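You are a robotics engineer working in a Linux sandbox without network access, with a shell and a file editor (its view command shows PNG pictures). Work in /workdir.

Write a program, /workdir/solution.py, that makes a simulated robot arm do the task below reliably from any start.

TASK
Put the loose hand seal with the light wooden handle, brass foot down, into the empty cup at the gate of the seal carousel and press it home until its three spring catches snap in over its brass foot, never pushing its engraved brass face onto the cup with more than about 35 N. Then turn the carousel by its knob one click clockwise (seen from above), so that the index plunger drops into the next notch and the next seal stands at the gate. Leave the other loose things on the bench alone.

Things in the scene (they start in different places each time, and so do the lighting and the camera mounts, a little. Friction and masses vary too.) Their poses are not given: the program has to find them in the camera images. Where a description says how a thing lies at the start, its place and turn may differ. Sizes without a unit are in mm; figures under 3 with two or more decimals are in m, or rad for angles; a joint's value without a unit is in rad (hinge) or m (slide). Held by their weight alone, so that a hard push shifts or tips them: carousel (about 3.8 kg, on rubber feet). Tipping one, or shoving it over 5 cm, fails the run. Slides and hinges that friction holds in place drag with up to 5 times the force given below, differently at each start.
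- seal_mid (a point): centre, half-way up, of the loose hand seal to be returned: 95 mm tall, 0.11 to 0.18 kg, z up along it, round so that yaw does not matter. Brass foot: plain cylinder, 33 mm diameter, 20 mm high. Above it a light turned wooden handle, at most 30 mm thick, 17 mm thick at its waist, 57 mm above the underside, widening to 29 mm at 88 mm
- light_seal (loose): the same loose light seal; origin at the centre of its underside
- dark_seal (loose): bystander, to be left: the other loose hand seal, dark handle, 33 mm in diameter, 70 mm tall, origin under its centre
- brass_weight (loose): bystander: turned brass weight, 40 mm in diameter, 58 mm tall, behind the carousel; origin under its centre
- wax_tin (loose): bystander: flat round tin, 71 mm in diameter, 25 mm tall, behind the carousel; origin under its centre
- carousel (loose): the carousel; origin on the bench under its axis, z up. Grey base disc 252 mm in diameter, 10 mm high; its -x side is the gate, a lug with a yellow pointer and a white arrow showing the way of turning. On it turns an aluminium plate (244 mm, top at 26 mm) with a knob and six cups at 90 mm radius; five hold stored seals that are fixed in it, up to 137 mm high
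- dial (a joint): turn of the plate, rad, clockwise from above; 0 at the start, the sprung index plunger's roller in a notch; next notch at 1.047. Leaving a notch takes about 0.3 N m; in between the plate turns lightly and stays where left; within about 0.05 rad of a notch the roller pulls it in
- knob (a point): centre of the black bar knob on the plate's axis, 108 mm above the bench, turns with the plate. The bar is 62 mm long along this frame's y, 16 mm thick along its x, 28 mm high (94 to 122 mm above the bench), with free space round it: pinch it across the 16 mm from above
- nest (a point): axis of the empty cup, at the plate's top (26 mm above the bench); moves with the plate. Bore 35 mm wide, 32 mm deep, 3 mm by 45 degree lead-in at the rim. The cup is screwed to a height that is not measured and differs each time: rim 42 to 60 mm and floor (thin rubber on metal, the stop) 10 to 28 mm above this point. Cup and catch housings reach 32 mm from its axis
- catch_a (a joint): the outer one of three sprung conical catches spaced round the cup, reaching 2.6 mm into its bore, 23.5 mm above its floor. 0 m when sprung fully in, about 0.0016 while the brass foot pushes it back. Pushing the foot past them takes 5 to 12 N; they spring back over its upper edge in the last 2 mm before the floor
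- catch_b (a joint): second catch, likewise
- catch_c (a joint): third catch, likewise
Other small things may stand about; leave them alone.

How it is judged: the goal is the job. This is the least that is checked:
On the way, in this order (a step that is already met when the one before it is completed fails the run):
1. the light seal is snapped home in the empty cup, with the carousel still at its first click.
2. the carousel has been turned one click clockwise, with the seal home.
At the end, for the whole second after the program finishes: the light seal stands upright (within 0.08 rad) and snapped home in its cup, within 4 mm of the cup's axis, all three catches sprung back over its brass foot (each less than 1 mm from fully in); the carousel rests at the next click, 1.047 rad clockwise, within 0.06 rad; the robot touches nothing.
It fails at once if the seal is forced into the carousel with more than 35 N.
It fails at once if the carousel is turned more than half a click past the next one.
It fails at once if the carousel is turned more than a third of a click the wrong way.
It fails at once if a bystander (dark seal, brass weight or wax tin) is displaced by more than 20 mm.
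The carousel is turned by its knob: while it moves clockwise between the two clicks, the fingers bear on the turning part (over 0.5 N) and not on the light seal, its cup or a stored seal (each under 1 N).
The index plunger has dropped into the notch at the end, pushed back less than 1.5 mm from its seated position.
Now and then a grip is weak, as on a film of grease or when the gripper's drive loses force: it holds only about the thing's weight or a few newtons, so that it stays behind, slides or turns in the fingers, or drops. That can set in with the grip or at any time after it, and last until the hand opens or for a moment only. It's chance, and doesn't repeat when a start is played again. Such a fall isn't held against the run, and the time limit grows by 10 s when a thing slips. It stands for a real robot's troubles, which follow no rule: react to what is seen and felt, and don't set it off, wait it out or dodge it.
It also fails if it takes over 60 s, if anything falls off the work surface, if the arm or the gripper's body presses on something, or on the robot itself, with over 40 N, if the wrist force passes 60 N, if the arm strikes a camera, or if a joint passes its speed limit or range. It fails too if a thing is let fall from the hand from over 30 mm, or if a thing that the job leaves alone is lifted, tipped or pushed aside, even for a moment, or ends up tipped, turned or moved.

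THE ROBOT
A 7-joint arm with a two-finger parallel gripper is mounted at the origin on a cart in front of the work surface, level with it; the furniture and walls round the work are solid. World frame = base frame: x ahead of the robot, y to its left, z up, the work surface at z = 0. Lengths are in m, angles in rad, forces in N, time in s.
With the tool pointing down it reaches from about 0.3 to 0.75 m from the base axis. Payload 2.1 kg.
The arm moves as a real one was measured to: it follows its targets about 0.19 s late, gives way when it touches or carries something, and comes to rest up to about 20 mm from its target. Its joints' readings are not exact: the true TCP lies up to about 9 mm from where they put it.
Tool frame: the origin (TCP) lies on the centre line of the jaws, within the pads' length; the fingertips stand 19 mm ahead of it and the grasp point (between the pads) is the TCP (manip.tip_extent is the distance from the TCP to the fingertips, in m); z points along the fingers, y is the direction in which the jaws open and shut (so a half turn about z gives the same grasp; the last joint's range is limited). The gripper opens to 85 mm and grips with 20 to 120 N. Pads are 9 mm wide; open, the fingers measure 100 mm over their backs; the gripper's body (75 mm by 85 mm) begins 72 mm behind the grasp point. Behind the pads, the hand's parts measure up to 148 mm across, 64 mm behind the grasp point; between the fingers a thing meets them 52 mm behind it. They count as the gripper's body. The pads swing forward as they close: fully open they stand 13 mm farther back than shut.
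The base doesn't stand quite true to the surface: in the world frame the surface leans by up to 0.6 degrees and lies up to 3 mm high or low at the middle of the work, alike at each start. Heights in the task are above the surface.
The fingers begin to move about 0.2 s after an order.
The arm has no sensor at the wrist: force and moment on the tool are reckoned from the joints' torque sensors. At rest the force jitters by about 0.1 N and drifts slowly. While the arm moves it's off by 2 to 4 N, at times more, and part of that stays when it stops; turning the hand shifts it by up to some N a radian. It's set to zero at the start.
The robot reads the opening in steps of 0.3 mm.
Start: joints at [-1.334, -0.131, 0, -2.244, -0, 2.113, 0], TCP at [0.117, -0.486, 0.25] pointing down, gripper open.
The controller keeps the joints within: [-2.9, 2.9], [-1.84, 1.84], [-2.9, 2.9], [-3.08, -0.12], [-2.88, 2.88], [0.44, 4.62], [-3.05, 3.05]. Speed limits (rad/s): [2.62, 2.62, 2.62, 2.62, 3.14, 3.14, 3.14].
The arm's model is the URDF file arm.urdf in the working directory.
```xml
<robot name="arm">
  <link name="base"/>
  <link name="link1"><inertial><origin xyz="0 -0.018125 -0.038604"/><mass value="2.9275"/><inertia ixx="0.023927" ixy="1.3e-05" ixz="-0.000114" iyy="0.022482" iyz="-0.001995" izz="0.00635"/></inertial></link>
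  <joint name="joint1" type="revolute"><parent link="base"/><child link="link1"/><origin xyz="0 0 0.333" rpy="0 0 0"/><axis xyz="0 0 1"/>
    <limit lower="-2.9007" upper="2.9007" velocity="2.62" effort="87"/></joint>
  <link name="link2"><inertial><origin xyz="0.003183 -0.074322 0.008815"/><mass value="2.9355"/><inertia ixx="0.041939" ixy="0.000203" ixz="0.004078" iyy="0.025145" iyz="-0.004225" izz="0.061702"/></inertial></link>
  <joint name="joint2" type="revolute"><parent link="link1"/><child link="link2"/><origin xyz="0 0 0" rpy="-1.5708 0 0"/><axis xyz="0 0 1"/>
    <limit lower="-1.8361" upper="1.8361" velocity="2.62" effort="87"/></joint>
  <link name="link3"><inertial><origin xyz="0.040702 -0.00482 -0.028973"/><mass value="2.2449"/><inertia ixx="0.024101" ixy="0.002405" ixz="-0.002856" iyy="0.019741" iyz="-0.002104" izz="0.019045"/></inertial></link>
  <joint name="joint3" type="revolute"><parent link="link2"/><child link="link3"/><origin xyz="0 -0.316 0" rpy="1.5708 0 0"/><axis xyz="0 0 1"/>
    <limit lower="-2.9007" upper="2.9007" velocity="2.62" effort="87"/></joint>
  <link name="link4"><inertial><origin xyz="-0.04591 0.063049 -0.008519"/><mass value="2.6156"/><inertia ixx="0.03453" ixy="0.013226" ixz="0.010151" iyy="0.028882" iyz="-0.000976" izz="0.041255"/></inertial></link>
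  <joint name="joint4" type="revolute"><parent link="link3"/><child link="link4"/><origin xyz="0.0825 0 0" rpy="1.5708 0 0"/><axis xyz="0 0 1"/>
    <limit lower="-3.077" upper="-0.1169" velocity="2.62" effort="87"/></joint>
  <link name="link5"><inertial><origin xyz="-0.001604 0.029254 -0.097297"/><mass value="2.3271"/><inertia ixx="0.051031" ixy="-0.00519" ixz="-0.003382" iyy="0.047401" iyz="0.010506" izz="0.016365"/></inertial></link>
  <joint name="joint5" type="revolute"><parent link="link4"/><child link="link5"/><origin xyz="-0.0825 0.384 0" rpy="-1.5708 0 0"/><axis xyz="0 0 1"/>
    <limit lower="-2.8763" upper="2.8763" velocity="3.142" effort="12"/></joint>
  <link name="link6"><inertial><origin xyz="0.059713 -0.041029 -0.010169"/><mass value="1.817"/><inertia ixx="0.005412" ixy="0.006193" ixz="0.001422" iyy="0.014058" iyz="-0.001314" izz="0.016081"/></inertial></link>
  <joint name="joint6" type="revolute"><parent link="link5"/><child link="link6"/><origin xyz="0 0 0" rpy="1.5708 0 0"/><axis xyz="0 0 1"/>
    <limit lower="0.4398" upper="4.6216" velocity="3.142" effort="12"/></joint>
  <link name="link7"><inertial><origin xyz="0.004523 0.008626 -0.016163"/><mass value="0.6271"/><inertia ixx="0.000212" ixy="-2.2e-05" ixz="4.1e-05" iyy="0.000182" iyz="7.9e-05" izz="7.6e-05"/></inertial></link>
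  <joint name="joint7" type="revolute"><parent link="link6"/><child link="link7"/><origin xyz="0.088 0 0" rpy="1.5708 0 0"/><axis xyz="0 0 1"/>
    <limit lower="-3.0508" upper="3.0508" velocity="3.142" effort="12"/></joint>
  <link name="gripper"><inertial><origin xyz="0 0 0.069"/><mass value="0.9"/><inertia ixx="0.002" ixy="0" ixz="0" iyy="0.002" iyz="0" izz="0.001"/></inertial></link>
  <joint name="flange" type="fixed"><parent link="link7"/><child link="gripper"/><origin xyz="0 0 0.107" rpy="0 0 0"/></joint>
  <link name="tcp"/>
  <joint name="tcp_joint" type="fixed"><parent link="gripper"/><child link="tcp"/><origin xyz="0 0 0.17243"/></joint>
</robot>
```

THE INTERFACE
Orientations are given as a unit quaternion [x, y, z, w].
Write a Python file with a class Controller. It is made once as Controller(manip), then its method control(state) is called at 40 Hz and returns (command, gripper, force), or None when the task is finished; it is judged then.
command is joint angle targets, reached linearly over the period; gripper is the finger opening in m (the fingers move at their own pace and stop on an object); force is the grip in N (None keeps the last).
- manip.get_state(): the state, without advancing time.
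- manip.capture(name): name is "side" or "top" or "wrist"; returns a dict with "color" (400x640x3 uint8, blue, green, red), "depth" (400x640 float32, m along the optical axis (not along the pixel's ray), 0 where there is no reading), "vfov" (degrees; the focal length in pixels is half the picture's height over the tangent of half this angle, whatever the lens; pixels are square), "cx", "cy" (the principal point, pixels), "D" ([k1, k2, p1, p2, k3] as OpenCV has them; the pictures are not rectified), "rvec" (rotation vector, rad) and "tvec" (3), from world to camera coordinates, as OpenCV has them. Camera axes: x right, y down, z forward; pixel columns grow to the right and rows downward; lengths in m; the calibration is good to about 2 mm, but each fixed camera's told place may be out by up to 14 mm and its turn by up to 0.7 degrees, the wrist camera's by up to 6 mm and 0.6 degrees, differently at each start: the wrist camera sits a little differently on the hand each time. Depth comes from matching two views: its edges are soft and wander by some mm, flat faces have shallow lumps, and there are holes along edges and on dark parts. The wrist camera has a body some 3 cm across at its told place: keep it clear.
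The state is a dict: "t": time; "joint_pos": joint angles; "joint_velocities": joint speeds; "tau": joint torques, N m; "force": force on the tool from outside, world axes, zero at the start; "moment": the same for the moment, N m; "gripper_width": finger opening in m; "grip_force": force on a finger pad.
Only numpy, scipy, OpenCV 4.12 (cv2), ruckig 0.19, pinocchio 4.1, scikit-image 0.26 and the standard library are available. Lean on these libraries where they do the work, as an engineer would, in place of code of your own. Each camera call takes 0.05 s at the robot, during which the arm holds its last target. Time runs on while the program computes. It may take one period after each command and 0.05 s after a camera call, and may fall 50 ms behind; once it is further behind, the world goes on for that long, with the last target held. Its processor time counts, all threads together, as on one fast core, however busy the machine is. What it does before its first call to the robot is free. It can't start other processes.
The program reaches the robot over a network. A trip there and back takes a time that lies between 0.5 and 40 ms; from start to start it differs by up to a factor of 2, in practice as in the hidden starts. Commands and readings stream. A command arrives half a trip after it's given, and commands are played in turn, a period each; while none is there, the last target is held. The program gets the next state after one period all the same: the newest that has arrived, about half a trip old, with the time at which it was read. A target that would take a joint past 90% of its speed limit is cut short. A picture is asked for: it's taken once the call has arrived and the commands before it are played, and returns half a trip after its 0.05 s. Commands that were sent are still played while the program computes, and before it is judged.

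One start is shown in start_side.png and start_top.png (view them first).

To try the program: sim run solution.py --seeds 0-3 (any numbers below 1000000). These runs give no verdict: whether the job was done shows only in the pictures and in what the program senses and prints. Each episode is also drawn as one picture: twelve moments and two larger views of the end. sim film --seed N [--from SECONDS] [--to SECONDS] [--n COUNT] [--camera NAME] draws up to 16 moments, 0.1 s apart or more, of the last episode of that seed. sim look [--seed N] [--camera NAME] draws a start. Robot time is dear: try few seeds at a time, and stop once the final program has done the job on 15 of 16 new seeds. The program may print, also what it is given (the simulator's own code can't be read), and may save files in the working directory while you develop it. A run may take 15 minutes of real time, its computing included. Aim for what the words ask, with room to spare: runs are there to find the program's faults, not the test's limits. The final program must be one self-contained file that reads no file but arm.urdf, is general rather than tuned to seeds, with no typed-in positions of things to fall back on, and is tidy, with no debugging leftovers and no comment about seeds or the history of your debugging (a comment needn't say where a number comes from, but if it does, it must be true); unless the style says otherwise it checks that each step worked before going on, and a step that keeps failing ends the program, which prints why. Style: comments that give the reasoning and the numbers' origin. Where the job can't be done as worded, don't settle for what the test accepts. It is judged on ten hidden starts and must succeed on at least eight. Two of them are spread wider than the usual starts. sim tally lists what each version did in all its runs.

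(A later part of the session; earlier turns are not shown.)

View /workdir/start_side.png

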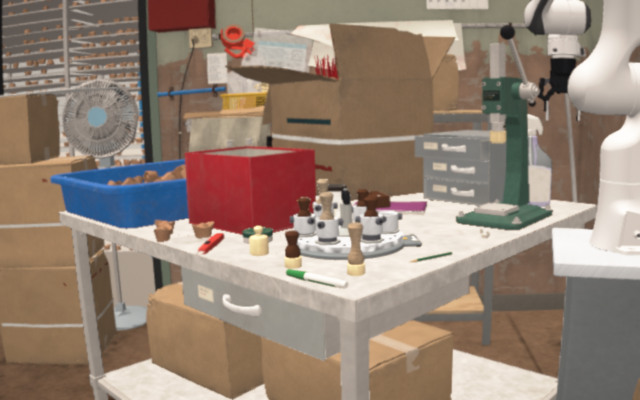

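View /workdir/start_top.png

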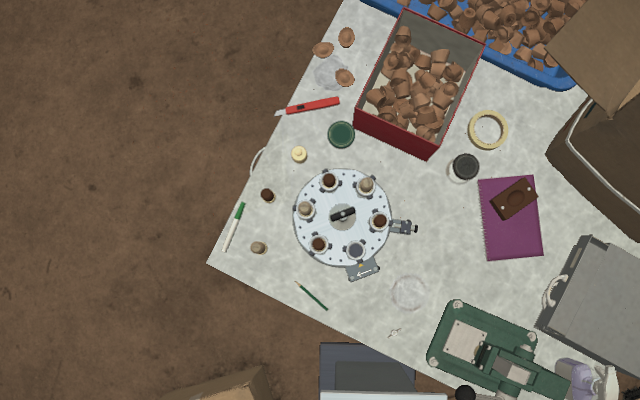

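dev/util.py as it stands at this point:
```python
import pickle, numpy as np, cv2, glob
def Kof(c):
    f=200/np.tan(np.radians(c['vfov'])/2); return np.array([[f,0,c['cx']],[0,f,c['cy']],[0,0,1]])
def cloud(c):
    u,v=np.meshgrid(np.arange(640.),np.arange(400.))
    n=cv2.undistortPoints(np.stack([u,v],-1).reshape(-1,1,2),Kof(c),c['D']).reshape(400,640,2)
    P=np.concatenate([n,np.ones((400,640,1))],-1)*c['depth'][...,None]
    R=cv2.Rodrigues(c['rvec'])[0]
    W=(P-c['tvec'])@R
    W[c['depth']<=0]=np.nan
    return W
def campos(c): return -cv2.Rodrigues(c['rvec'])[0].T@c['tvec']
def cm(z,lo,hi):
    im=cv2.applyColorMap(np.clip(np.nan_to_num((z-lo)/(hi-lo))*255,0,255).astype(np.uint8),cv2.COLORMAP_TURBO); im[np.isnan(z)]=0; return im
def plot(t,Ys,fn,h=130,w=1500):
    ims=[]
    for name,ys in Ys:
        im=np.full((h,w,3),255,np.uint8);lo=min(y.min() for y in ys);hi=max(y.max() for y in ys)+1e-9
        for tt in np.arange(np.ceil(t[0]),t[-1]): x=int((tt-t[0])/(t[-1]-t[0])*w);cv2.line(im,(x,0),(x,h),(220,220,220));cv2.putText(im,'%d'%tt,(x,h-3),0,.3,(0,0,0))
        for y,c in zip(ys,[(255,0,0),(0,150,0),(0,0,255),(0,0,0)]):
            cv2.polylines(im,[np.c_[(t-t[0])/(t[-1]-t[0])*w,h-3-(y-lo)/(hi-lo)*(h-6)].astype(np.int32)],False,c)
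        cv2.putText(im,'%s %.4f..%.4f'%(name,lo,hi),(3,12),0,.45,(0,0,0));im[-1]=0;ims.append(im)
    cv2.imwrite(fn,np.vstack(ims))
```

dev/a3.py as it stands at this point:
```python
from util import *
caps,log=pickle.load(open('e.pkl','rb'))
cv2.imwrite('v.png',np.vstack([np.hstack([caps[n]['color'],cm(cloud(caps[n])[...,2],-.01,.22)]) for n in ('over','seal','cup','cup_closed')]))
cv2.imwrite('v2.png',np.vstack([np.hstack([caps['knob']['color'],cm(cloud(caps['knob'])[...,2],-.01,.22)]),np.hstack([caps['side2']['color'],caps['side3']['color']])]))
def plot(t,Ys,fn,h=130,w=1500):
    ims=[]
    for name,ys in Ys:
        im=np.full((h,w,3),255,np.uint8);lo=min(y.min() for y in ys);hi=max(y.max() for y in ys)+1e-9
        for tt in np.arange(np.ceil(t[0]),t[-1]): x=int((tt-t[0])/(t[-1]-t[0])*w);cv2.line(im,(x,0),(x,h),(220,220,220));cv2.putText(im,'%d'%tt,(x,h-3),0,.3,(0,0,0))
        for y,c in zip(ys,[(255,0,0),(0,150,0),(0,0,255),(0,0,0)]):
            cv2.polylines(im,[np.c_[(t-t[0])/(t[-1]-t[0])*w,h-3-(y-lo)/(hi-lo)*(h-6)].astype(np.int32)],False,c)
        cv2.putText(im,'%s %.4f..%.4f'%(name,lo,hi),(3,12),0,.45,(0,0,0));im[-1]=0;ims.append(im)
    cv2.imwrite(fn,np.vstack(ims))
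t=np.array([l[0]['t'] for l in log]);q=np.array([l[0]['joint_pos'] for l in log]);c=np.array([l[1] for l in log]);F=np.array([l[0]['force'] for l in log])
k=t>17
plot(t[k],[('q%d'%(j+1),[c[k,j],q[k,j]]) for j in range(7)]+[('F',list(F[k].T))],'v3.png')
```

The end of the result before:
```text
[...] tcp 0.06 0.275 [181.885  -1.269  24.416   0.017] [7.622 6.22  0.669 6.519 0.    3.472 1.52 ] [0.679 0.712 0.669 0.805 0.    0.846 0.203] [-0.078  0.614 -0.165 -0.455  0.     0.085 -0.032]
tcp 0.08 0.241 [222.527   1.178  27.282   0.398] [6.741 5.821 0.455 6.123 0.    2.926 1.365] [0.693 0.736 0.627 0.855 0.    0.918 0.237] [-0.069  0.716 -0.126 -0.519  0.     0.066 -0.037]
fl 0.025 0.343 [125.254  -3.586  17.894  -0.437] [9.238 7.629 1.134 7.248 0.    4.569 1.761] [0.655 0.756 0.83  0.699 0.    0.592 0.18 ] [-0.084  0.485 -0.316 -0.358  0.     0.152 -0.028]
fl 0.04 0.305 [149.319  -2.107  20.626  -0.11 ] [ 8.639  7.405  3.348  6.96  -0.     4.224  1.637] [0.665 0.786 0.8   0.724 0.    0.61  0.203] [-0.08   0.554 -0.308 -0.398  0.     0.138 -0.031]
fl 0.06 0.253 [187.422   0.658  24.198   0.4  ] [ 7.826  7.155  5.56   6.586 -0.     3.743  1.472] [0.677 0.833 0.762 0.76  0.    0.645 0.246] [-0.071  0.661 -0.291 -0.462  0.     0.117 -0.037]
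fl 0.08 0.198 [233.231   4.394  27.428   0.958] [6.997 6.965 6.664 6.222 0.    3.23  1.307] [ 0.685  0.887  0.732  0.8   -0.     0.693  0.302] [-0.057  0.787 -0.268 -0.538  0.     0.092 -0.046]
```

```bash
cd /workdir/dev; cat > fit.py <<'E'
from util import *
import pinocchio as pin,sys
np.set_printoptions(linewidth=220,precision=3,suppress=True)
caps,log=pickle.load(open(sys.argv[1],'rb'))
t=np.array([l[0]['t'] for l in log]);q=np.array([l[0]['joint_pos'] for l in log]);c=np.array([l[1] for l in log])
m=pin.buildModelFromUrdf('../arm.urdf');d=m.createData()
h=.0125;T=np.arange(t[0],t[-1],h);Q=np.array([np.interp(T,t,q[:,j]) for j in range(7)]).T
J=np.array([pin.computeFrameJacobian(m,d,x,m.getFrameId(sys.argv[2]),pin.LOCAL_WORLD_ALIGNED).copy() for x in Q])
M=np.array([pin.crba(m,d,x).copy() for x in Q])+.1*np.eye(7)
A=np.einsum('nij,nik->njk',J[:,:3],J[:,:3]);B=np.einsum('nij,nik->njk',J[:,3:],J[:,3:])
Kq=np.array([40,30,50,25,35,25,10.]);Dq=np.array([4,6,5,5,3,2,1.]);I=np.eye(7)
def sim(P):
    n=len(P);x=np.tile(Q[0],(n,1));v=np.zeros((n,7));out=[]
    C=np.array([[np.interp(T-p[4],t,c[:,j]) for j in range(7)] for p in P]).transpose(2,0,1)
    f=np.abs(P[:,12:19]);b=P[:,19:26];Dj=P[:,5:12,None]*I;lam=np.zeros((n,7))
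    for i in range(len(T)):
        K=np.diag(Kq)+P[:,0,None,None]*A[i]+P[:,1,None,None]*B[i];D=Dj+P[:,2,None,None]*A[i]+P[:,3,None,None]*B[i]
        H=M[i]/h+D+h*K;r=v@M[i]/h+np.einsum('nij,nj->ni',K,C[i]-x)+b
        for it in range(6):
            for j in range(7):
                u=r[:,j]-(H[:,j]*v).sum(1)+H[:,j,j]*v[:,j]
                v[:,j]=np.sign(u)*np.maximum(np.abs(u)-f[:,j],0)/H[:,j,j]
        x=x+h*v;out.append(x)
    return (np.array(out)-Q[:,None]).transpose(1,0,2).reshape(n,-1)
p=np.r_[400,15,37,2,.06,Dq,.8,.9,.8,.9,.7,.7,.5,np.zeros(7)];p[20]=.7;p[22]=-.4
sc=np.r_[10,.5,1,.1,.003,[.1]*7,[.02]*14]
for it in range(7):
    R=sim(np.vstack([p,p+np.diag(sc)]));Jm=(R[1:]-R[0]).T
    print(R[0].reshape(-1,7).std(0)*1e3,p[:5],p[5:12],p[12:19],p[19:],flush=True)
    p=p-sc*np.linalg.solve(Jm.T@Jm+1e-5*np.eye(len(p)),Jm.T@R[0])
E
(OMP_NUM_THREADS=1 python fit.py e.pkl tcp > f1.txt & OMP_NUM_THREADS=1 python fit.py e.pkl gripper > f2.txt; wait); cat f1.txt f2.txt
```

```text
[16.32   6.862  4.86   9.66   3.747 13.487 17.985] [400.    15.    37.     2.     0.06] [4. 6. 5. 5. 3. 2. 1.] [0.8 0.9 0.8 0.9 0.7 0.7 0.5] [ 0.   0.7  0.  -0.4  0.   0.   0. ]
[3.628 3.741 5.067 3.273 0.168 2.82  3.055] [219.679  15.009  35.62    2.414   0.094] [5.32  5.937 4.9   5.999 3.318 2.534 1.212] [0.606 0.844 0.329 0.664 0.665 0.845 0.44 ] [ 0.008  0.817  0.122 -0.422 -0.121  0.147 -0.076]
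[1.654 2.829 2.28  3.086 3.399 1.617 2.083] [264.214  15.404  30.566   2.297   0.103] [5.396 6.238 4.727 5.292 3.305 2.486 1.15 ] [0.718 0.861 0.502 0.719 0.473 0.93  0.451] [ 0.018  0.822 -0.048 -0.442 -0.314  0.131 -0.073]
[1.48  2.744 2.298 3.109 2.671 1.492 1.465] [263.506  16.436  29.158   2.361   0.105] [5.222 6.193 4.568 5.444 3.655 2.292 1.17 ] [0.718 0.868 0.535 0.712 0.478 0.952 0.441] [ 0.055  0.813 -0.033 -0.439 -0.03   0.116 -0.097]
[1.548 2.713 2.325 3.105 2.592 1.491 1.529] [262.436  17.271  28.676   2.447   0.106] [5.21  6.188 4.419 5.452 3.917 2.253 1.176] [0.702 0.87  0.505 0.712 0.49  0.96  0.453] [ 0.071  0.81  -0.002 -0.437 -0.02   0.113 -0.1  ]
[1.455 2.712 2.252 3.142 2.65  1.495 1.503] [270.278  17.949  29.313   2.524   0.107] [5.187 6.19  4.271 5.441 4.192 2.228 1.161] [0.717 0.878 0.54  0.711 0.5   0.97  0.46 ] [ 0.085  0.822 -0.005 -0.442 -0.023  0.115 -0.105]
[1.531 2.682 2.27  3.125 2.609 1.516 1.558] [267.416  18.691  28.638   2.601   0.107] [5.192 6.199 4.159 5.438 4.449 2.216 1.17 ] [0.699 0.878 0.51  0.712 0.508 0.974 0.471] [ 0.089  0.819  0.014 -0.442 -0.03   0.112 -0.107]
[16.974  7.893  4.556 10.228  0.003 10.265 18.004] [400.    15.    37.     2.     0.06] [4. 6. 5. 5. 3. 2. 1.] [0.8 0.9 0.8 0.9 0.7 0.7 0.5] [ 0.   0.7  0.  -0.4  0.   0.   0. ]
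[1.429 2.833 2.042 2.096 0.003 1.407 0.925] [338.088  15.233  39.223   2.284   0.102] [5.665 6.998 4.979 6.12  3.    2.378 1.162] [0.765 0.952 0.755 0.865 0.7   0.83  0.451] [-0.036  0.989 -0.082 -0.56   0.     0.078 -0.07 ]
[0.844 2.584 0.942 1.847 0.003 1.045 0.899] [357.388  15.899  35.766   2.208   0.114] [5.248 6.852 4.952 5.822 3.    2.078 1.025] [0.73  0.963 0.653 0.878 0.7   0.849 0.475] [-0.008  1.065 -0.212 -0.627  0.     0.051 -0.072]
[0.734 2.527 0.466 1.783 0.003 1.092 1.022] [347.573  15.916  32.539   2.14    0.116] [5.313 6.89  4.942 5.763 3.    2.072 1.049] [0.742 0.957 0.689 0.878 0.7   0.851 0.472] [-0.033  1.073 -0.205 -0.642  0.     0.04  -0.068]
[0.734 2.52  0.422 1.775 0.003 1.1   1.044] [344.849  15.676  32.092   2.103   0.116] [5.311 6.907 4.924 5.748 3.    2.079 1.054] [0.753 0.952 0.705 0.878 0.7   0.848 0.468] [-0.041  1.073 -0.207 -0.644  0.     0.038 -0.067]
[0.733 2.518 0.417 1.772 0.003 1.102 1.052] [343.62   15.506  31.97    2.083   0.116] [5.313 6.91  4.903 5.744 3.    2.084 1.055] [0.755 0.951 0.707 0.878 0.7   0.846 0.465] [-0.043  1.071 -0.21  -0.644  0.     0.038 -0.066]
[0.732 2.517 0.416 1.77  0.003 1.103 1.055] [342.882  15.4    31.914   2.07    0.116] [5.316 6.909 4.882 5.743 3.    2.088 1.056] [0.756 0.95  0.708 0.878 0.7   0.845 0.463] [-0.044  1.069 -0.211 -0.643  0.     0.038 -0.066]
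```

```bash
cd /workdir/dev; cat f2.txt >/dev/null; cat >> util.py <<'E'
import pinocchio as pin
_m=pin.buildModelFromUrdf('/workdir/arm.urdf');_d=_m.createData()
def fk(q):
    pin.framesForwardKinematics(_m,_d,q);T=_d.oMf[_m.getFrameId('tcp')];return T.translation.copy(),T.rotation.copy()
def toolcloud(c,q):
    p,R=fk(q);return (cloud(c)-p)@R
def scat(P,col,a,b,ra,rb,s=8):
    im=np.full((int((rb[1]-rb[0])*s),int((ra[1]-ra[0])*s),3),(200,160,120),np.uint8)
    for x in range(ra[0],ra[1],10): cv2.line(im,((x-ra[0])*s,0),((x-ra[0])*s,9999),(255,0,0) if x==0 else (220,190,150));cv2.putText(im,str(x),((x-ra[0])*s,10),0,.35,(0,0,0))
    for x in range(rb[0],rb[1],10): cv2.line(im,(0,(x-rb[0])*s),(9999,(x-rb[0])*s),(255,0,0) if x==0 else (220,190,150));cv2.putText(im,str(x),(0,(x-rb[0])*s),0,.35,(0,0,0))
    for p,c in zip(P*1e3,col): cv2.circle(im,(int((p[a]-ra[0])*s),int((p[b]-rb[0])*s)),1,tuple(int(x) for x in c),-1)
    return im
E
cat > a5.py <<'E'
from util import *
caps,log=pickle.load(open('e.pkl','rb'))
ds=[pickle.load(open(f,'rb')) for f in sorted(glob.glob('d_*'))]
cs=[(d['wrist'],d['state']['joint_pos']) for d in ds]+[(caps[n],caps[n]['state']['joint_pos']) for n in ('over','cup_closed')]
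rows=[]
for c,q in cs:
    T=toolcloud(c,q);k=(T[...,2]<.03)&(T[...,2]>-.06)&(abs(T[...,0])<.03)&(abs(T[...,1])<.07)
    P=T[k];col=c['color'][k]
    rows.append(np.hstack([scat(P,col,1,2,(-70,70),(-50,30),5),scat(P[P[:,1]>0],col[P[:,1]>0],0,2,(-30,30),(-50,30),5),scat(P[P[:,1]<0],col[P[:,1]<0],0,2,(-30,30),(-50,30),5)]))
cv2.imwrite('v.png',np.vstack(rows))
cv2.imwrite('v2.png',np.vstack([cv2.resize(c['color'][230:330,160:460],None,fx=4,fy=4,interpolation=cv2.INTER_NEAREST) for c,q in cs]))
E
python a5.py
```

View /workdir/dev/v.png

View /workdir/dev/v2.png

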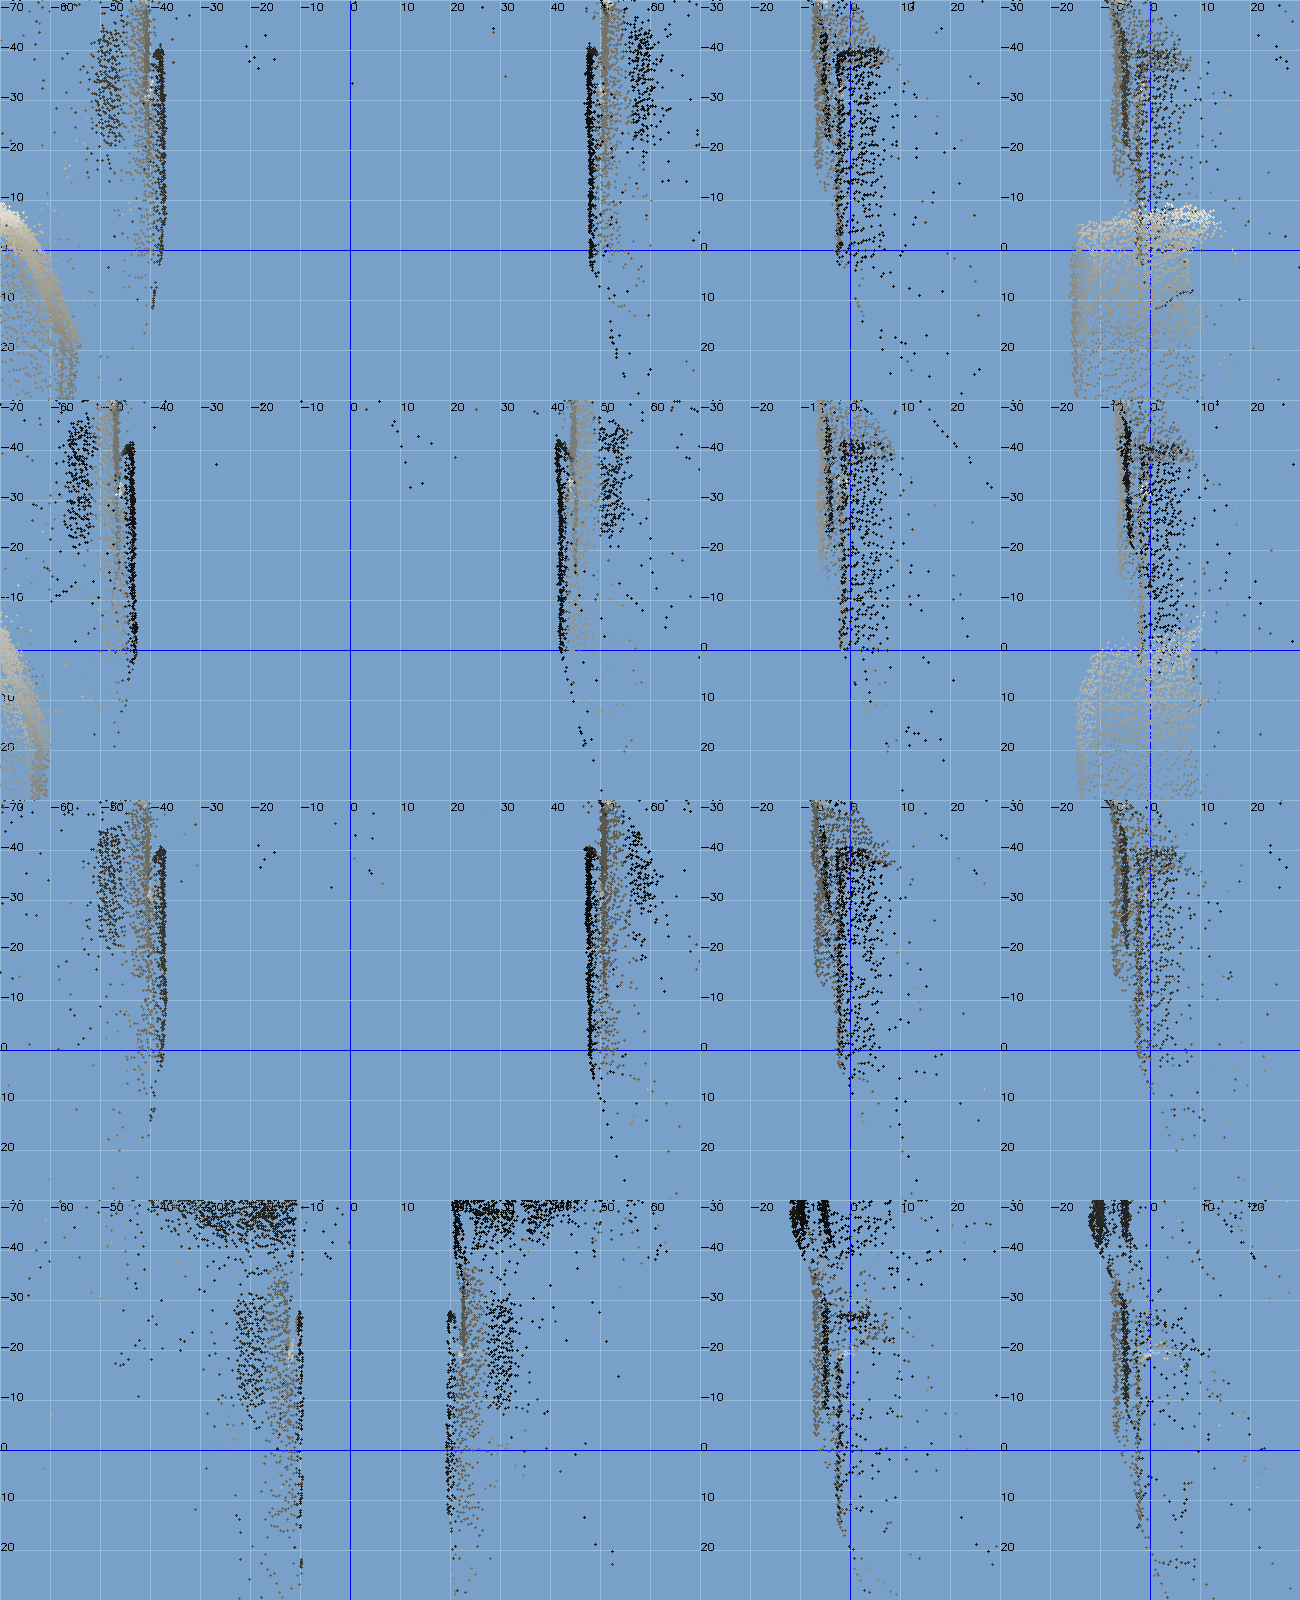

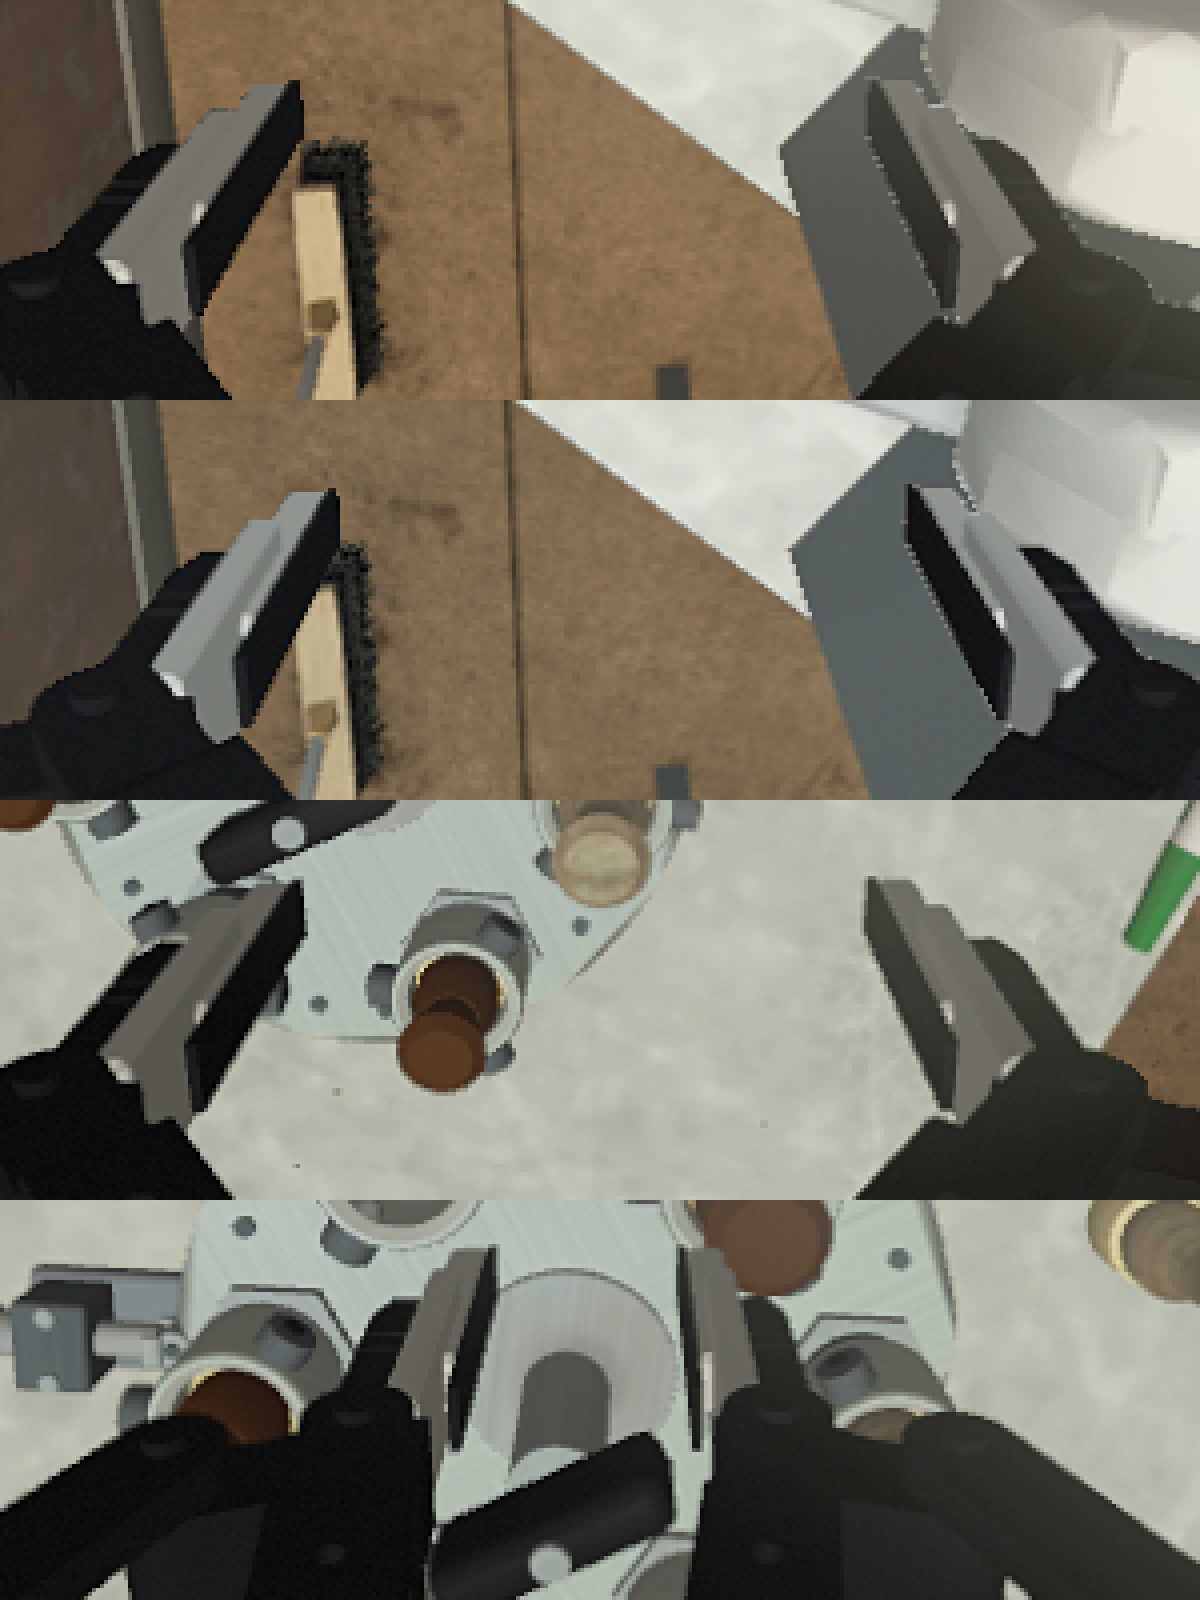

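```bash
cd /workdir/dev; cat > a6.py <<'E'
from util import *
from scipy.optimize import least_squares as ls
np.set_printoptions(linewidth=220,precision=4,suppress=True)
caps,log=pickle.load(open('e.pkl','rb'))
ims=[];im2=[]
for n,c in caps.items():
    if n.startswith(('top','side')): continue
    p,R=fk(c['state']['joint_pos']);W=cloud(c);k=np.isfinite(W[...,0]);P=W[k];col=c['color'][k]
    B=P[(abs(P[:,2])<.015)&(np.hypot(P[:,0]-.5,P[:,1]-.1)<.3)]
    for th in (.01,.005,.003,.002):
        co=np.linalg.lstsq(np.c_[B[:,:2]-[.5,.1],np.ones(len(B))],B[:,2],rcond=None)[0];B=B[abs(np.c_[B[:,:2]-[.5,.1],np.ones(len(B))]@co-B[:,2])<th]
    nrm=np.r_[-co[:2],1];nrm/=np.linalg.norm(nrm);Rl=cv2.Rodrigues(np.cross(nrm,[0,0,1]))[0]
    P=(P-[.5,.1,co[2]])@Rl.T+[.5,.1,0]
    s=np.array([.49,.27])
    for i in range(4): k=(np.hypot(*(P[:,:2]-s).T)<.03)&(P[:,2]>.088)&(P[:,2]<.1);s=P[k,:2].mean(0) if k.any() else s
    u=np.array([.445,.035])
    for i in range(5):
        k=(np.hypot(*(P[:,:2]-u).T)<.024)&(P[:,2]>.033)&(P[:,2]<.06)
        if k.any(): u=P[k,:2].mean(0)
    k=np.hypot(*(P[:,:2]-u).T)<.04;zr=np.percentile(P[k,2],90) if k.any() else 0
    for i in range(3):
        k=(abs(np.hypot(*(P[:,:2]-u).T)-.021)<.006)&(P[:,2]>zr-.004)
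        if k.sum()>5:u=ls(lambda x:np.hypot(*(P[k,:2]-x).T)-.021,u).x
    print(n,R.T@(campos(c)-p),co,'seal',s,'cup',u,zr)
    if n in('seal','cup','c','knob'):
        r=np.hypot(*(P[:,:2]-s).T);k=r<.03;ims.append(scat(np.c_[r,-P[:,2]][k],col[k],0,1,(0,30),(-100,10),8))
        r=np.hypot(*(P[:,:2]-u).T);k=r<.04;im2.append(scat(np.c_[r,-P[:,2]][k],col[k],0,1,(0,40),(-90,-20),9))
cv2.imwrite('v.png',np.hstack(ims));cv2.imwrite('v2.png',np.hstack(im2))
rows=[]
for n in('cup','cup_closed'):
    c=caps[n];T=toolcloud(c,c['state']['joint_pos']);k=T[...,2]<.03
    rows.append(scat(T[k],c['color'][k],1,2,(-90,90),(-110,30),4))
cv2.imwrite('v3.png',np.hstack(rows))
E
python a6.py
```

View /workdir/dev/v.png

View /workdir/dev/v2.png

View /workdir/dev/v3.png

```text
over [-0.0749 -0.0014 -0.1523] [ 0.0278 -0.0122 -0.    ] seal [0.5143 0.2362] cup [0.4705 0.0124] 0.07256985295633556
seal [-0.0749 -0.0014 -0.1523] [ 0.0289 -0.0069  0.0007] seal [0.511  0.2421] cup [0.4679 0.0181] 0.07246932589745345
cup [-0.0749 -0.0014 -0.1523] [ 0.0266 -0.0133  0.0002] seal [0.5112 0.2349] cup [0.4642 0.015 ] 0.29251670051131984
cup_closed [-0.0749 -0.0014 -0.1523] [ 0.0266 -0.0133  0.0002] seal [0.5114 0.2348] cup [0.4706 0.0022] 0.2911200595972382
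knob [-0.075  -0.0014 -0.1523] [ 0.0268 -0.0087 -0.0008] seal [0.5088 0.245 ] cup [0.473  0.0186] 0.07310557099364276
c [-0.075  -0.0014 -0.1523] [ 0.0273 -0.0121 -0.0002] seal [0.5126 0.2364] cup [0.469  0.0132] 0.07292822905114855
r0+0.03 [-0.075  -0.0014 -0.1522] [ 0.0273 -0.0122 -0.0005] seal [0.513  0.2363] cup [0.4693 0.0133] 0.07296667977883105
r0-0.03 [-0.0749 -0.0014 -0.1523] [ 0.0273 -0.0123 -0.0003] seal [0.5128 0.2363] cup [0.469 0.013] 0.07284221080998712
r1+0.03 [-0.0749 -0.0014 -0.1523] [ 0.0276 -0.0111  0.0001] seal [0.5122 0.2371] cup [0.4688 0.0138] 0.07276218641358563
r1-0.03 [-0.0749 -0.0014 -0.1523] [ 0.0273 -0.0121 -0.0002] seal [0.5122 0.2365] cup [0.4688 0.0134] 0.07293068587097654
r2+0.03 [-0.0749 -0.0014 -0.1523] [ 0.0273 -0.0123 -0.0001] seal [0.5131 0.2358] cup [0.4692 0.0129] 0.07286312630958262
r2-0.03 [-0.0749 -0.0014 -0.1523] [ 0.0274 -0.0125 -0.0001] seal [0.5128 0.2361] cup [0.469  0.0132] 0.07285044403701763
```

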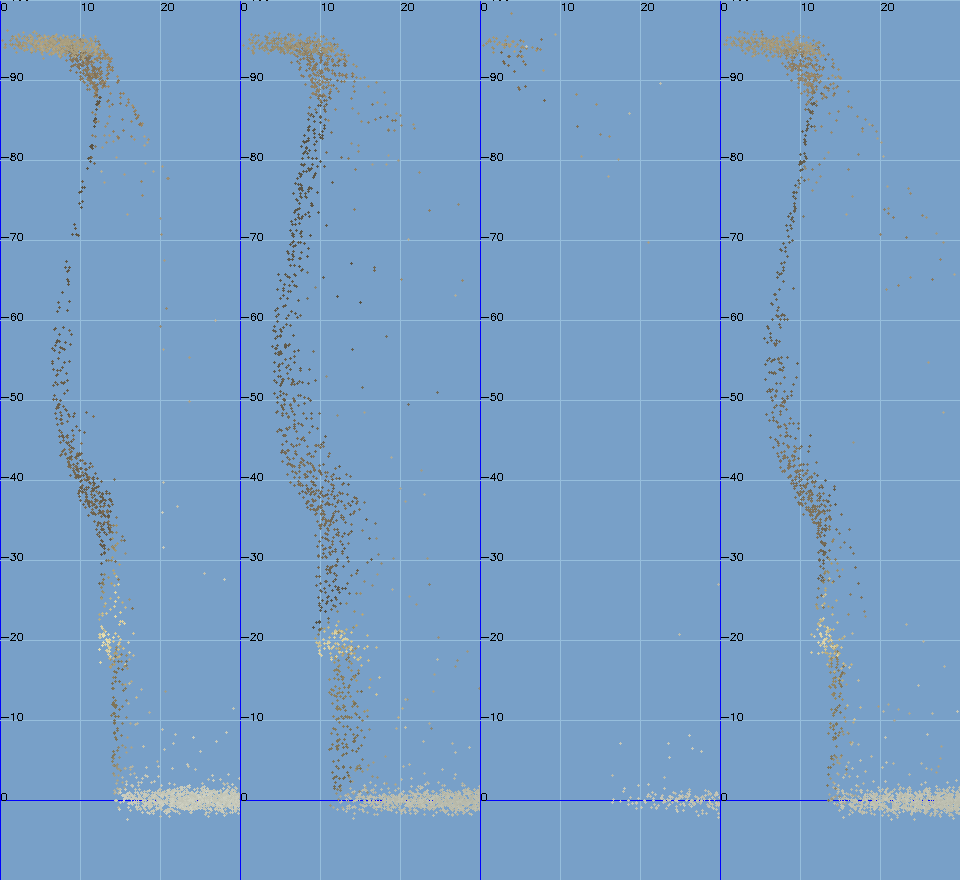

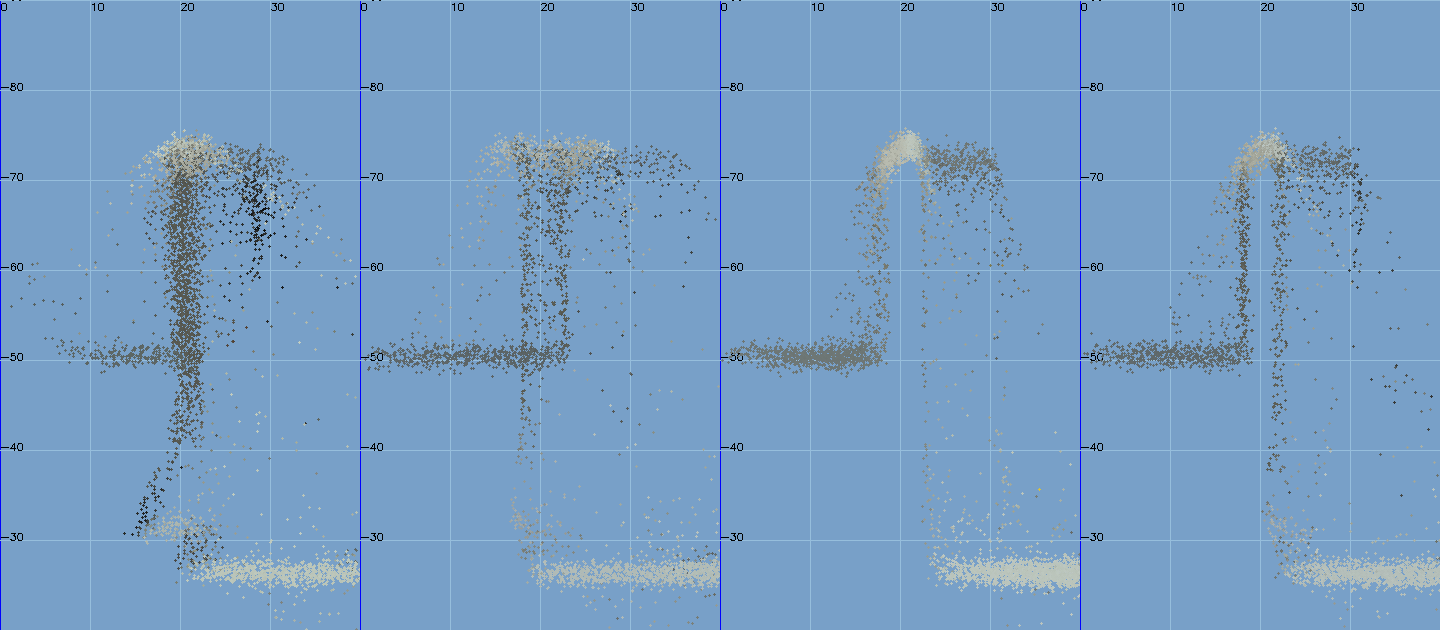

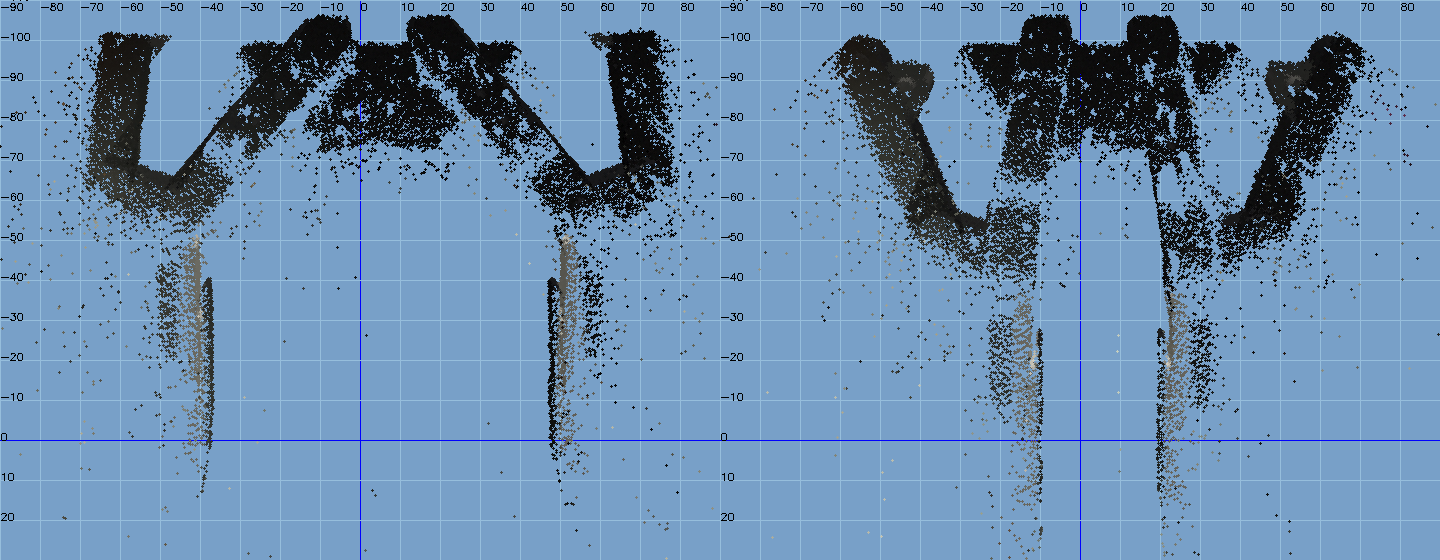

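```bash
cd /workdir; for s in $(seq 4 27); do sim look --seed $s --camera top; done >/dev/null; python - <<'E'
import cv2,numpy as np
ims=[cv2.imread('pics/look_%d.png'%i)[90:400,190:510] for i in range(6,30)]
cv2.imwrite('dev/v.png',np.vstack([np.hstack(ims[i*6:i*6+6]) for i in range(4)]))
E
```

View /workdir/dev/v.png

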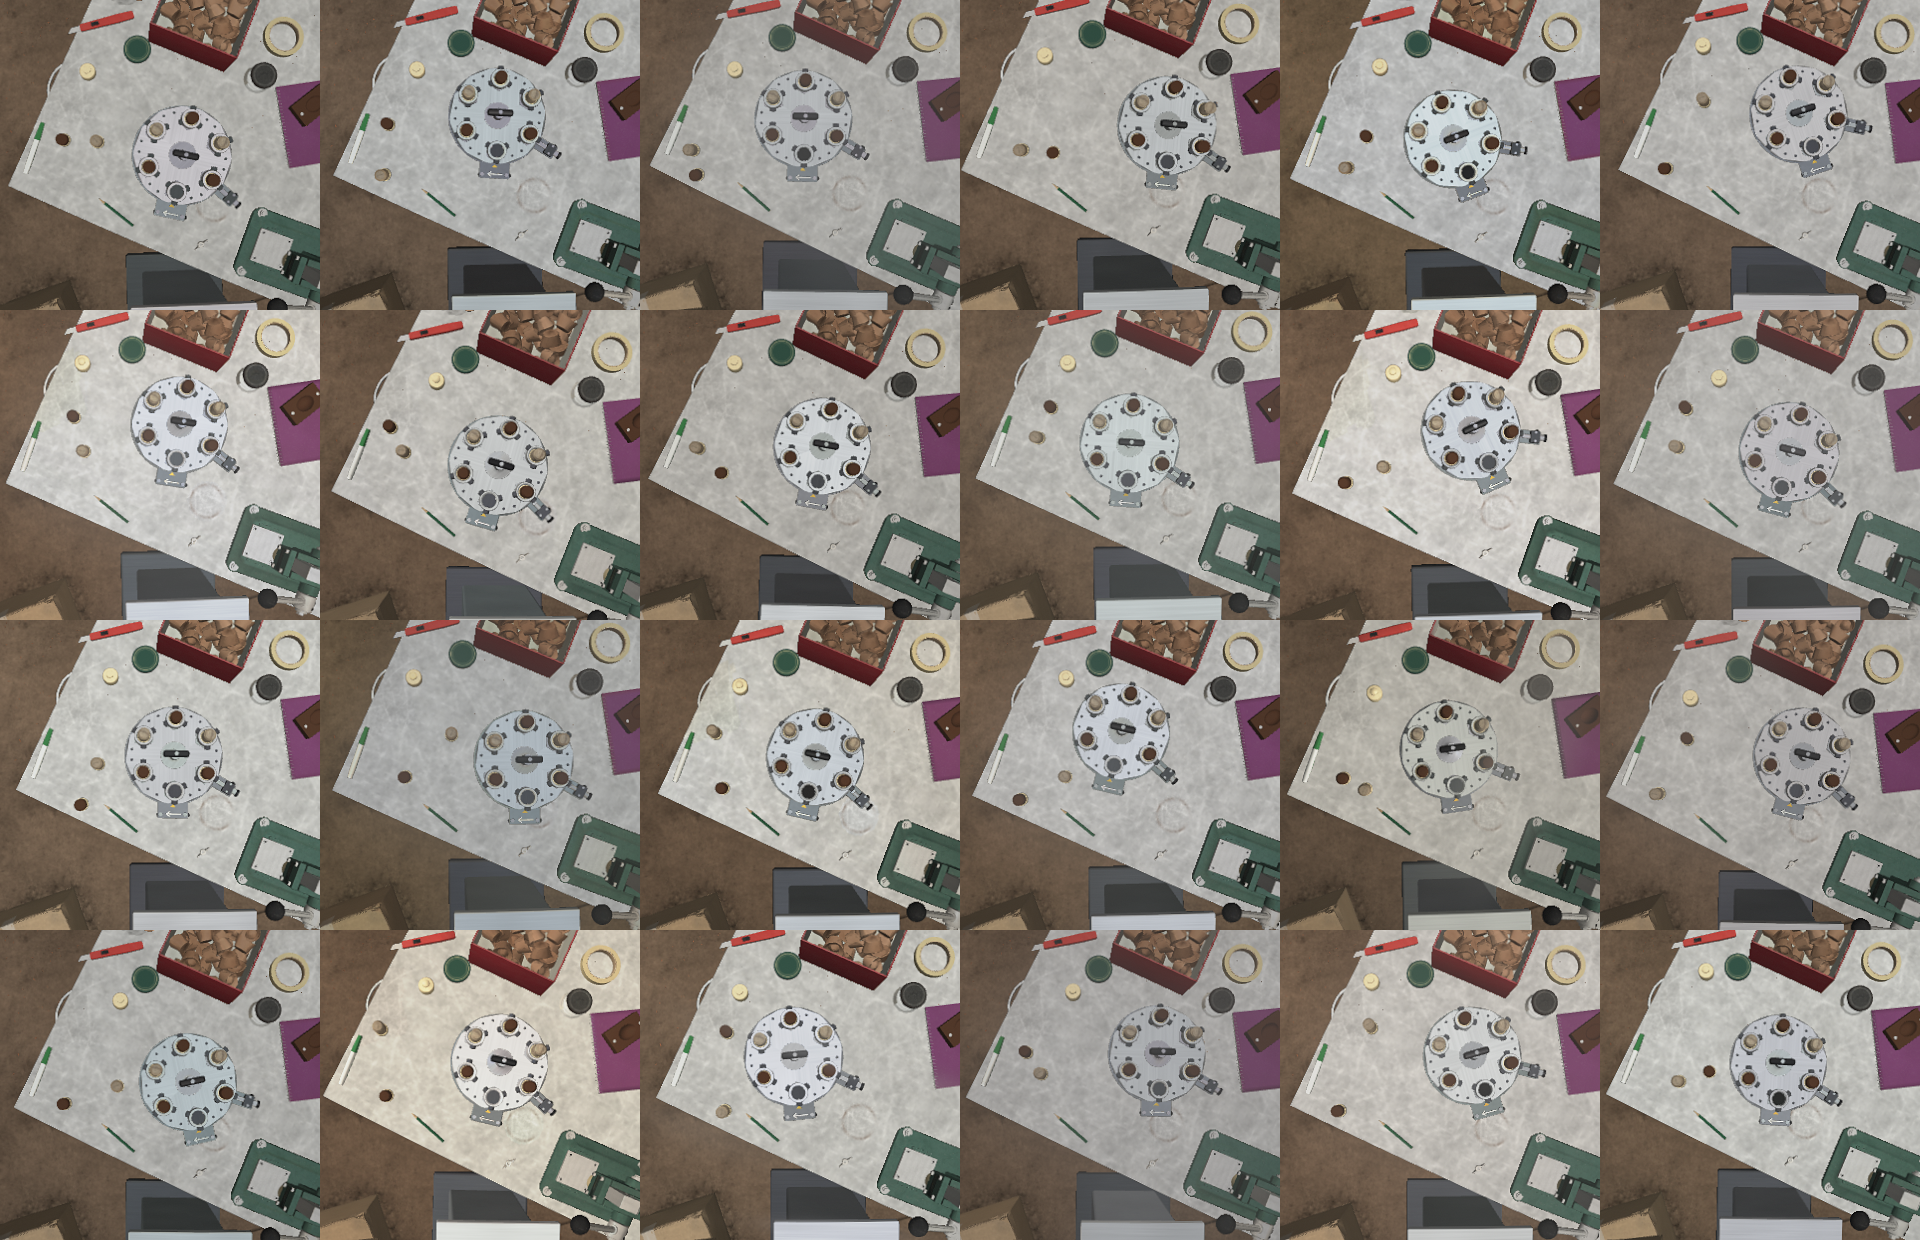

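```bash
cd /workdir/dev; cat > a7.py <<'E'
from util import *
from util import _m as m,_d as d
np.set_printoptions(linewidth=220,precision=3,suppress=True)
f=m.getFrameId('tcp');R=np.diag([1.,-1,-1]);ball=np.array([.258,-.085,.457])
def ik(p,q,fix):
    q=q.copy()
    for i in range(200):
        a,B=fk(q);e=np.r_[p-a,pin.log3(R@B.T)];J=pin.computeFrameJacobian(m,d,q,f,pin.LOCAL_WORLD_ALIGNED);J[:,fix]=0
        dq=J.T@np.linalg.solve(J@J.T+1e-4*np.eye(6),e);q+=dq*min(1,.2/abs(dq).max())
    fk(q);return q
for p in ([.47,.01,.11],[.43,-.04,.11],[.43,-.04,.18],[.40,-.08,.11],[.40,-.08,.18],[.45,-.1,.11],[.52,-.05,.12],[.38,.05,.11],[.6,.3,.07]):
  for q0,fix in ((np.array([0,0,0,-2.4,0,2.4,0.]),2),(np.array([1.3,.3,-1.3,-2.4,0.3,2.4,0.]),0),(np.array([1.3,.3,-1.3,-2.4,0.3,2.4,0.]),1)):
    q=ik(np.array(p),q0,fix);print(p,q,'l5',d.oMi[5].actInv(ball),'l6',d.oMi[6].actInv(ball))
E
python a7.py
```

```text
[0.47, 0.01, 0.11] [ 0.021  0.012  0.    -2.488 -0.     2.501  0.021] l5 [ 0.061 -0.09  -0.129] l6 [-0.126  0.068  0.09 ]
[0.47, 0.01, 0.11] [ 1.3    0.043 -1.274 -2.488  0.069  2.499 -0.029] l5 [ 0.057 -0.101 -0.127] l6 [-0.121  0.068  0.101]
[0.47, 0.01, 0.11] [ 1.551  0.3   -1.502 -2.468  0.47   2.433 -0.317] l5 [ 0.02  -0.156 -0.106] l6 [-0.084  0.068  0.156]
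[0.43, -0.04, 0.11] [-0.093 -0.088  0.    -2.613 -0.     2.525 -0.093] l5 [ 0.025 -0.061 -0.101] l6 [-0.079  0.068  0.061]
[0.43, -0.04, 0.11] [ 1.3   -0.524 -1.448 -2.563 -0.757  2.335  0.449] l5 [ 0.011  0.034 -0.109] l6 [-0.086  0.068 -0.034]
[0.43, -0.04, 0.11] [ 1.781  0.3   -1.826 -2.593  0.471  2.459 -0.433] l5 [-0.004 -0.113 -0.084] l6 [-0.049  0.068  0.113]
[0.43, -0.04, 0.18] [-0.093 -0.237  0.    -2.554 -0.     2.317 -0.093] l5 [ 0.055 -0.061 -0.056] l6 [-0.079 -0.002  0.061]
[0.43, -0.04, 0.18] [ 1.3   -0.961 -1.287 -2.472 -0.973  1.883  0.624] l5 [ 0.026  0.064 -0.073] l6 [-0.078 -0.002 -0.064]
[0.43, -0.04, 0.18] [ 2.38   0.3   -2.471 -2.548  0.248  2.295 -0.28 ] l5 [ 0.045 -0.091 -0.047] l6 [-0.065 -0.002  0.091]
[0.4, -0.08, 0.11] [-0.197 -0.153  0.    -2.688 -0.     2.535 -0.197] l5 [ 0.003 -0.033 -0.084] l6 [-0.05   0.068  0.033]
[0.4, -0.08, 0.11] [ 1.3   -1.612 -1.41  -2.557 -1.459  1.448  0.719] l5 [-0.07   0.09  -0.014] l6 [-0.022  0.068 -0.09 ]
[0.4, -0.08, 0.11] [ 1.919  0.3   -2.059 -2.671  0.438  2.479 -0.514] l5 [-0.015 -0.074 -0.074] l6 [-0.033  0.068  0.074]
[0.4, -0.08, 0.18] [-0.197 -0.311  0.    -2.627 -0.     2.316 -0.197] l5 [ 0.036 -0.033 -0.035] l6 [-0.05  -0.002  0.033]
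[0.4, -0.08, 0.18] [ 1.3   -1.462 -1.244 -2.505 -1.242  1.468  0.699] l5 [-0.     0.088 -0.024] l6 [-0.024 -0.002 -0.088]
[0.4, -0.08, 0.18] [ 2.944  0.3   -3.142 -2.621 -0.     2.32  -0.197] l5 [ 0.037 -0.033 -0.038] l6 [-0.053 -0.001  0.033]
[0.45, -0.1, 0.11] [-0.219 -0.011  0.    -2.519 -0.     2.507 -0.219] l5 [ 0.043 -0.027 -0.115] l6 [-0.103  0.068  0.027]
[0.45, -0.1, 0.11] [ 1.3   -0.217 -1.545 -2.507 -0.353  2.471  0.036] l5 [ 0.039  0.022 -0.117] l6 [-0.103  0.068 -0.022]
[0.45, -0.1, 0.11] [ 1.39   0.3   -1.577 -2.498  0.475  2.439 -0.561] l5 [ 0.019 -0.089 -0.105] l6 [-0.083  0.068  0.089]
[0.52, -0.05, 0.12] [-0.096  0.125  0.    -2.305 -0.     2.43  -0.096] l5 [ 0.091 -0.06  -0.154] l6 [-0.169  0.058  0.06 ]
[0.52, -0.05, 0.12] [ 1.3    1.08  -1.555 -2.208  1.173  1.867 -0.844] l5 [-0.038 -0.219 -0.074] l6 [-0.059  0.058  0.219]
[0.52, -0.05, 0.12] [ 1.037  0.3   -1.137 -2.291  0.399  2.379 -0.378] l5 [ 0.063 -0.129 -0.14 ] l6 [-0.143  0.058  0.129]
[0.38, 0.05, 0.11] [ 0.131 -0.225  0.    -2.765 -0.     2.54   0.131] l5 [ 0.003 -0.118 -0.084] l6 [-0.051  0.068  0.118]
[0.38, 0.05, 0.11] [ 1.3   -0.611 -1.27  -2.706 -0.832  2.306  0.726] l5 [ 0.012 -0.02  -0.114] l6 [-0.093  0.068  0.02 ]
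[0.38, 0.05, 0.11] [ 2.557  0.3   -2.369 -2.754  0.355  2.505 -0.124] l5 [-0.027 -0.149 -0.064] l6 [-0.016  0.068  0.149]
[0.6, 0.3, 0.07] [ 0.464  0.592  0.    -1.725 -0.     2.316  0.464] l5 [ 0.186 -0.191 -0.36 ] l6 [-0.39   0.108  0.191]
[0.6, 0.3, 0.07] [ 1.3    0.966 -1.06  -1.663  0.935  2.041 -0.043] l5 [ 0.011 -0.399 -0.26 ] l6 [-0.237  0.108  0.399]
[0.6, 0.3, 0.07] [ 0.543  0.3   -0.083 -1.995  0.034  2.404  0.441] l5 [ 0.181 -0.201 -0.264] l6 [-0.311  0.074  0.201]
```

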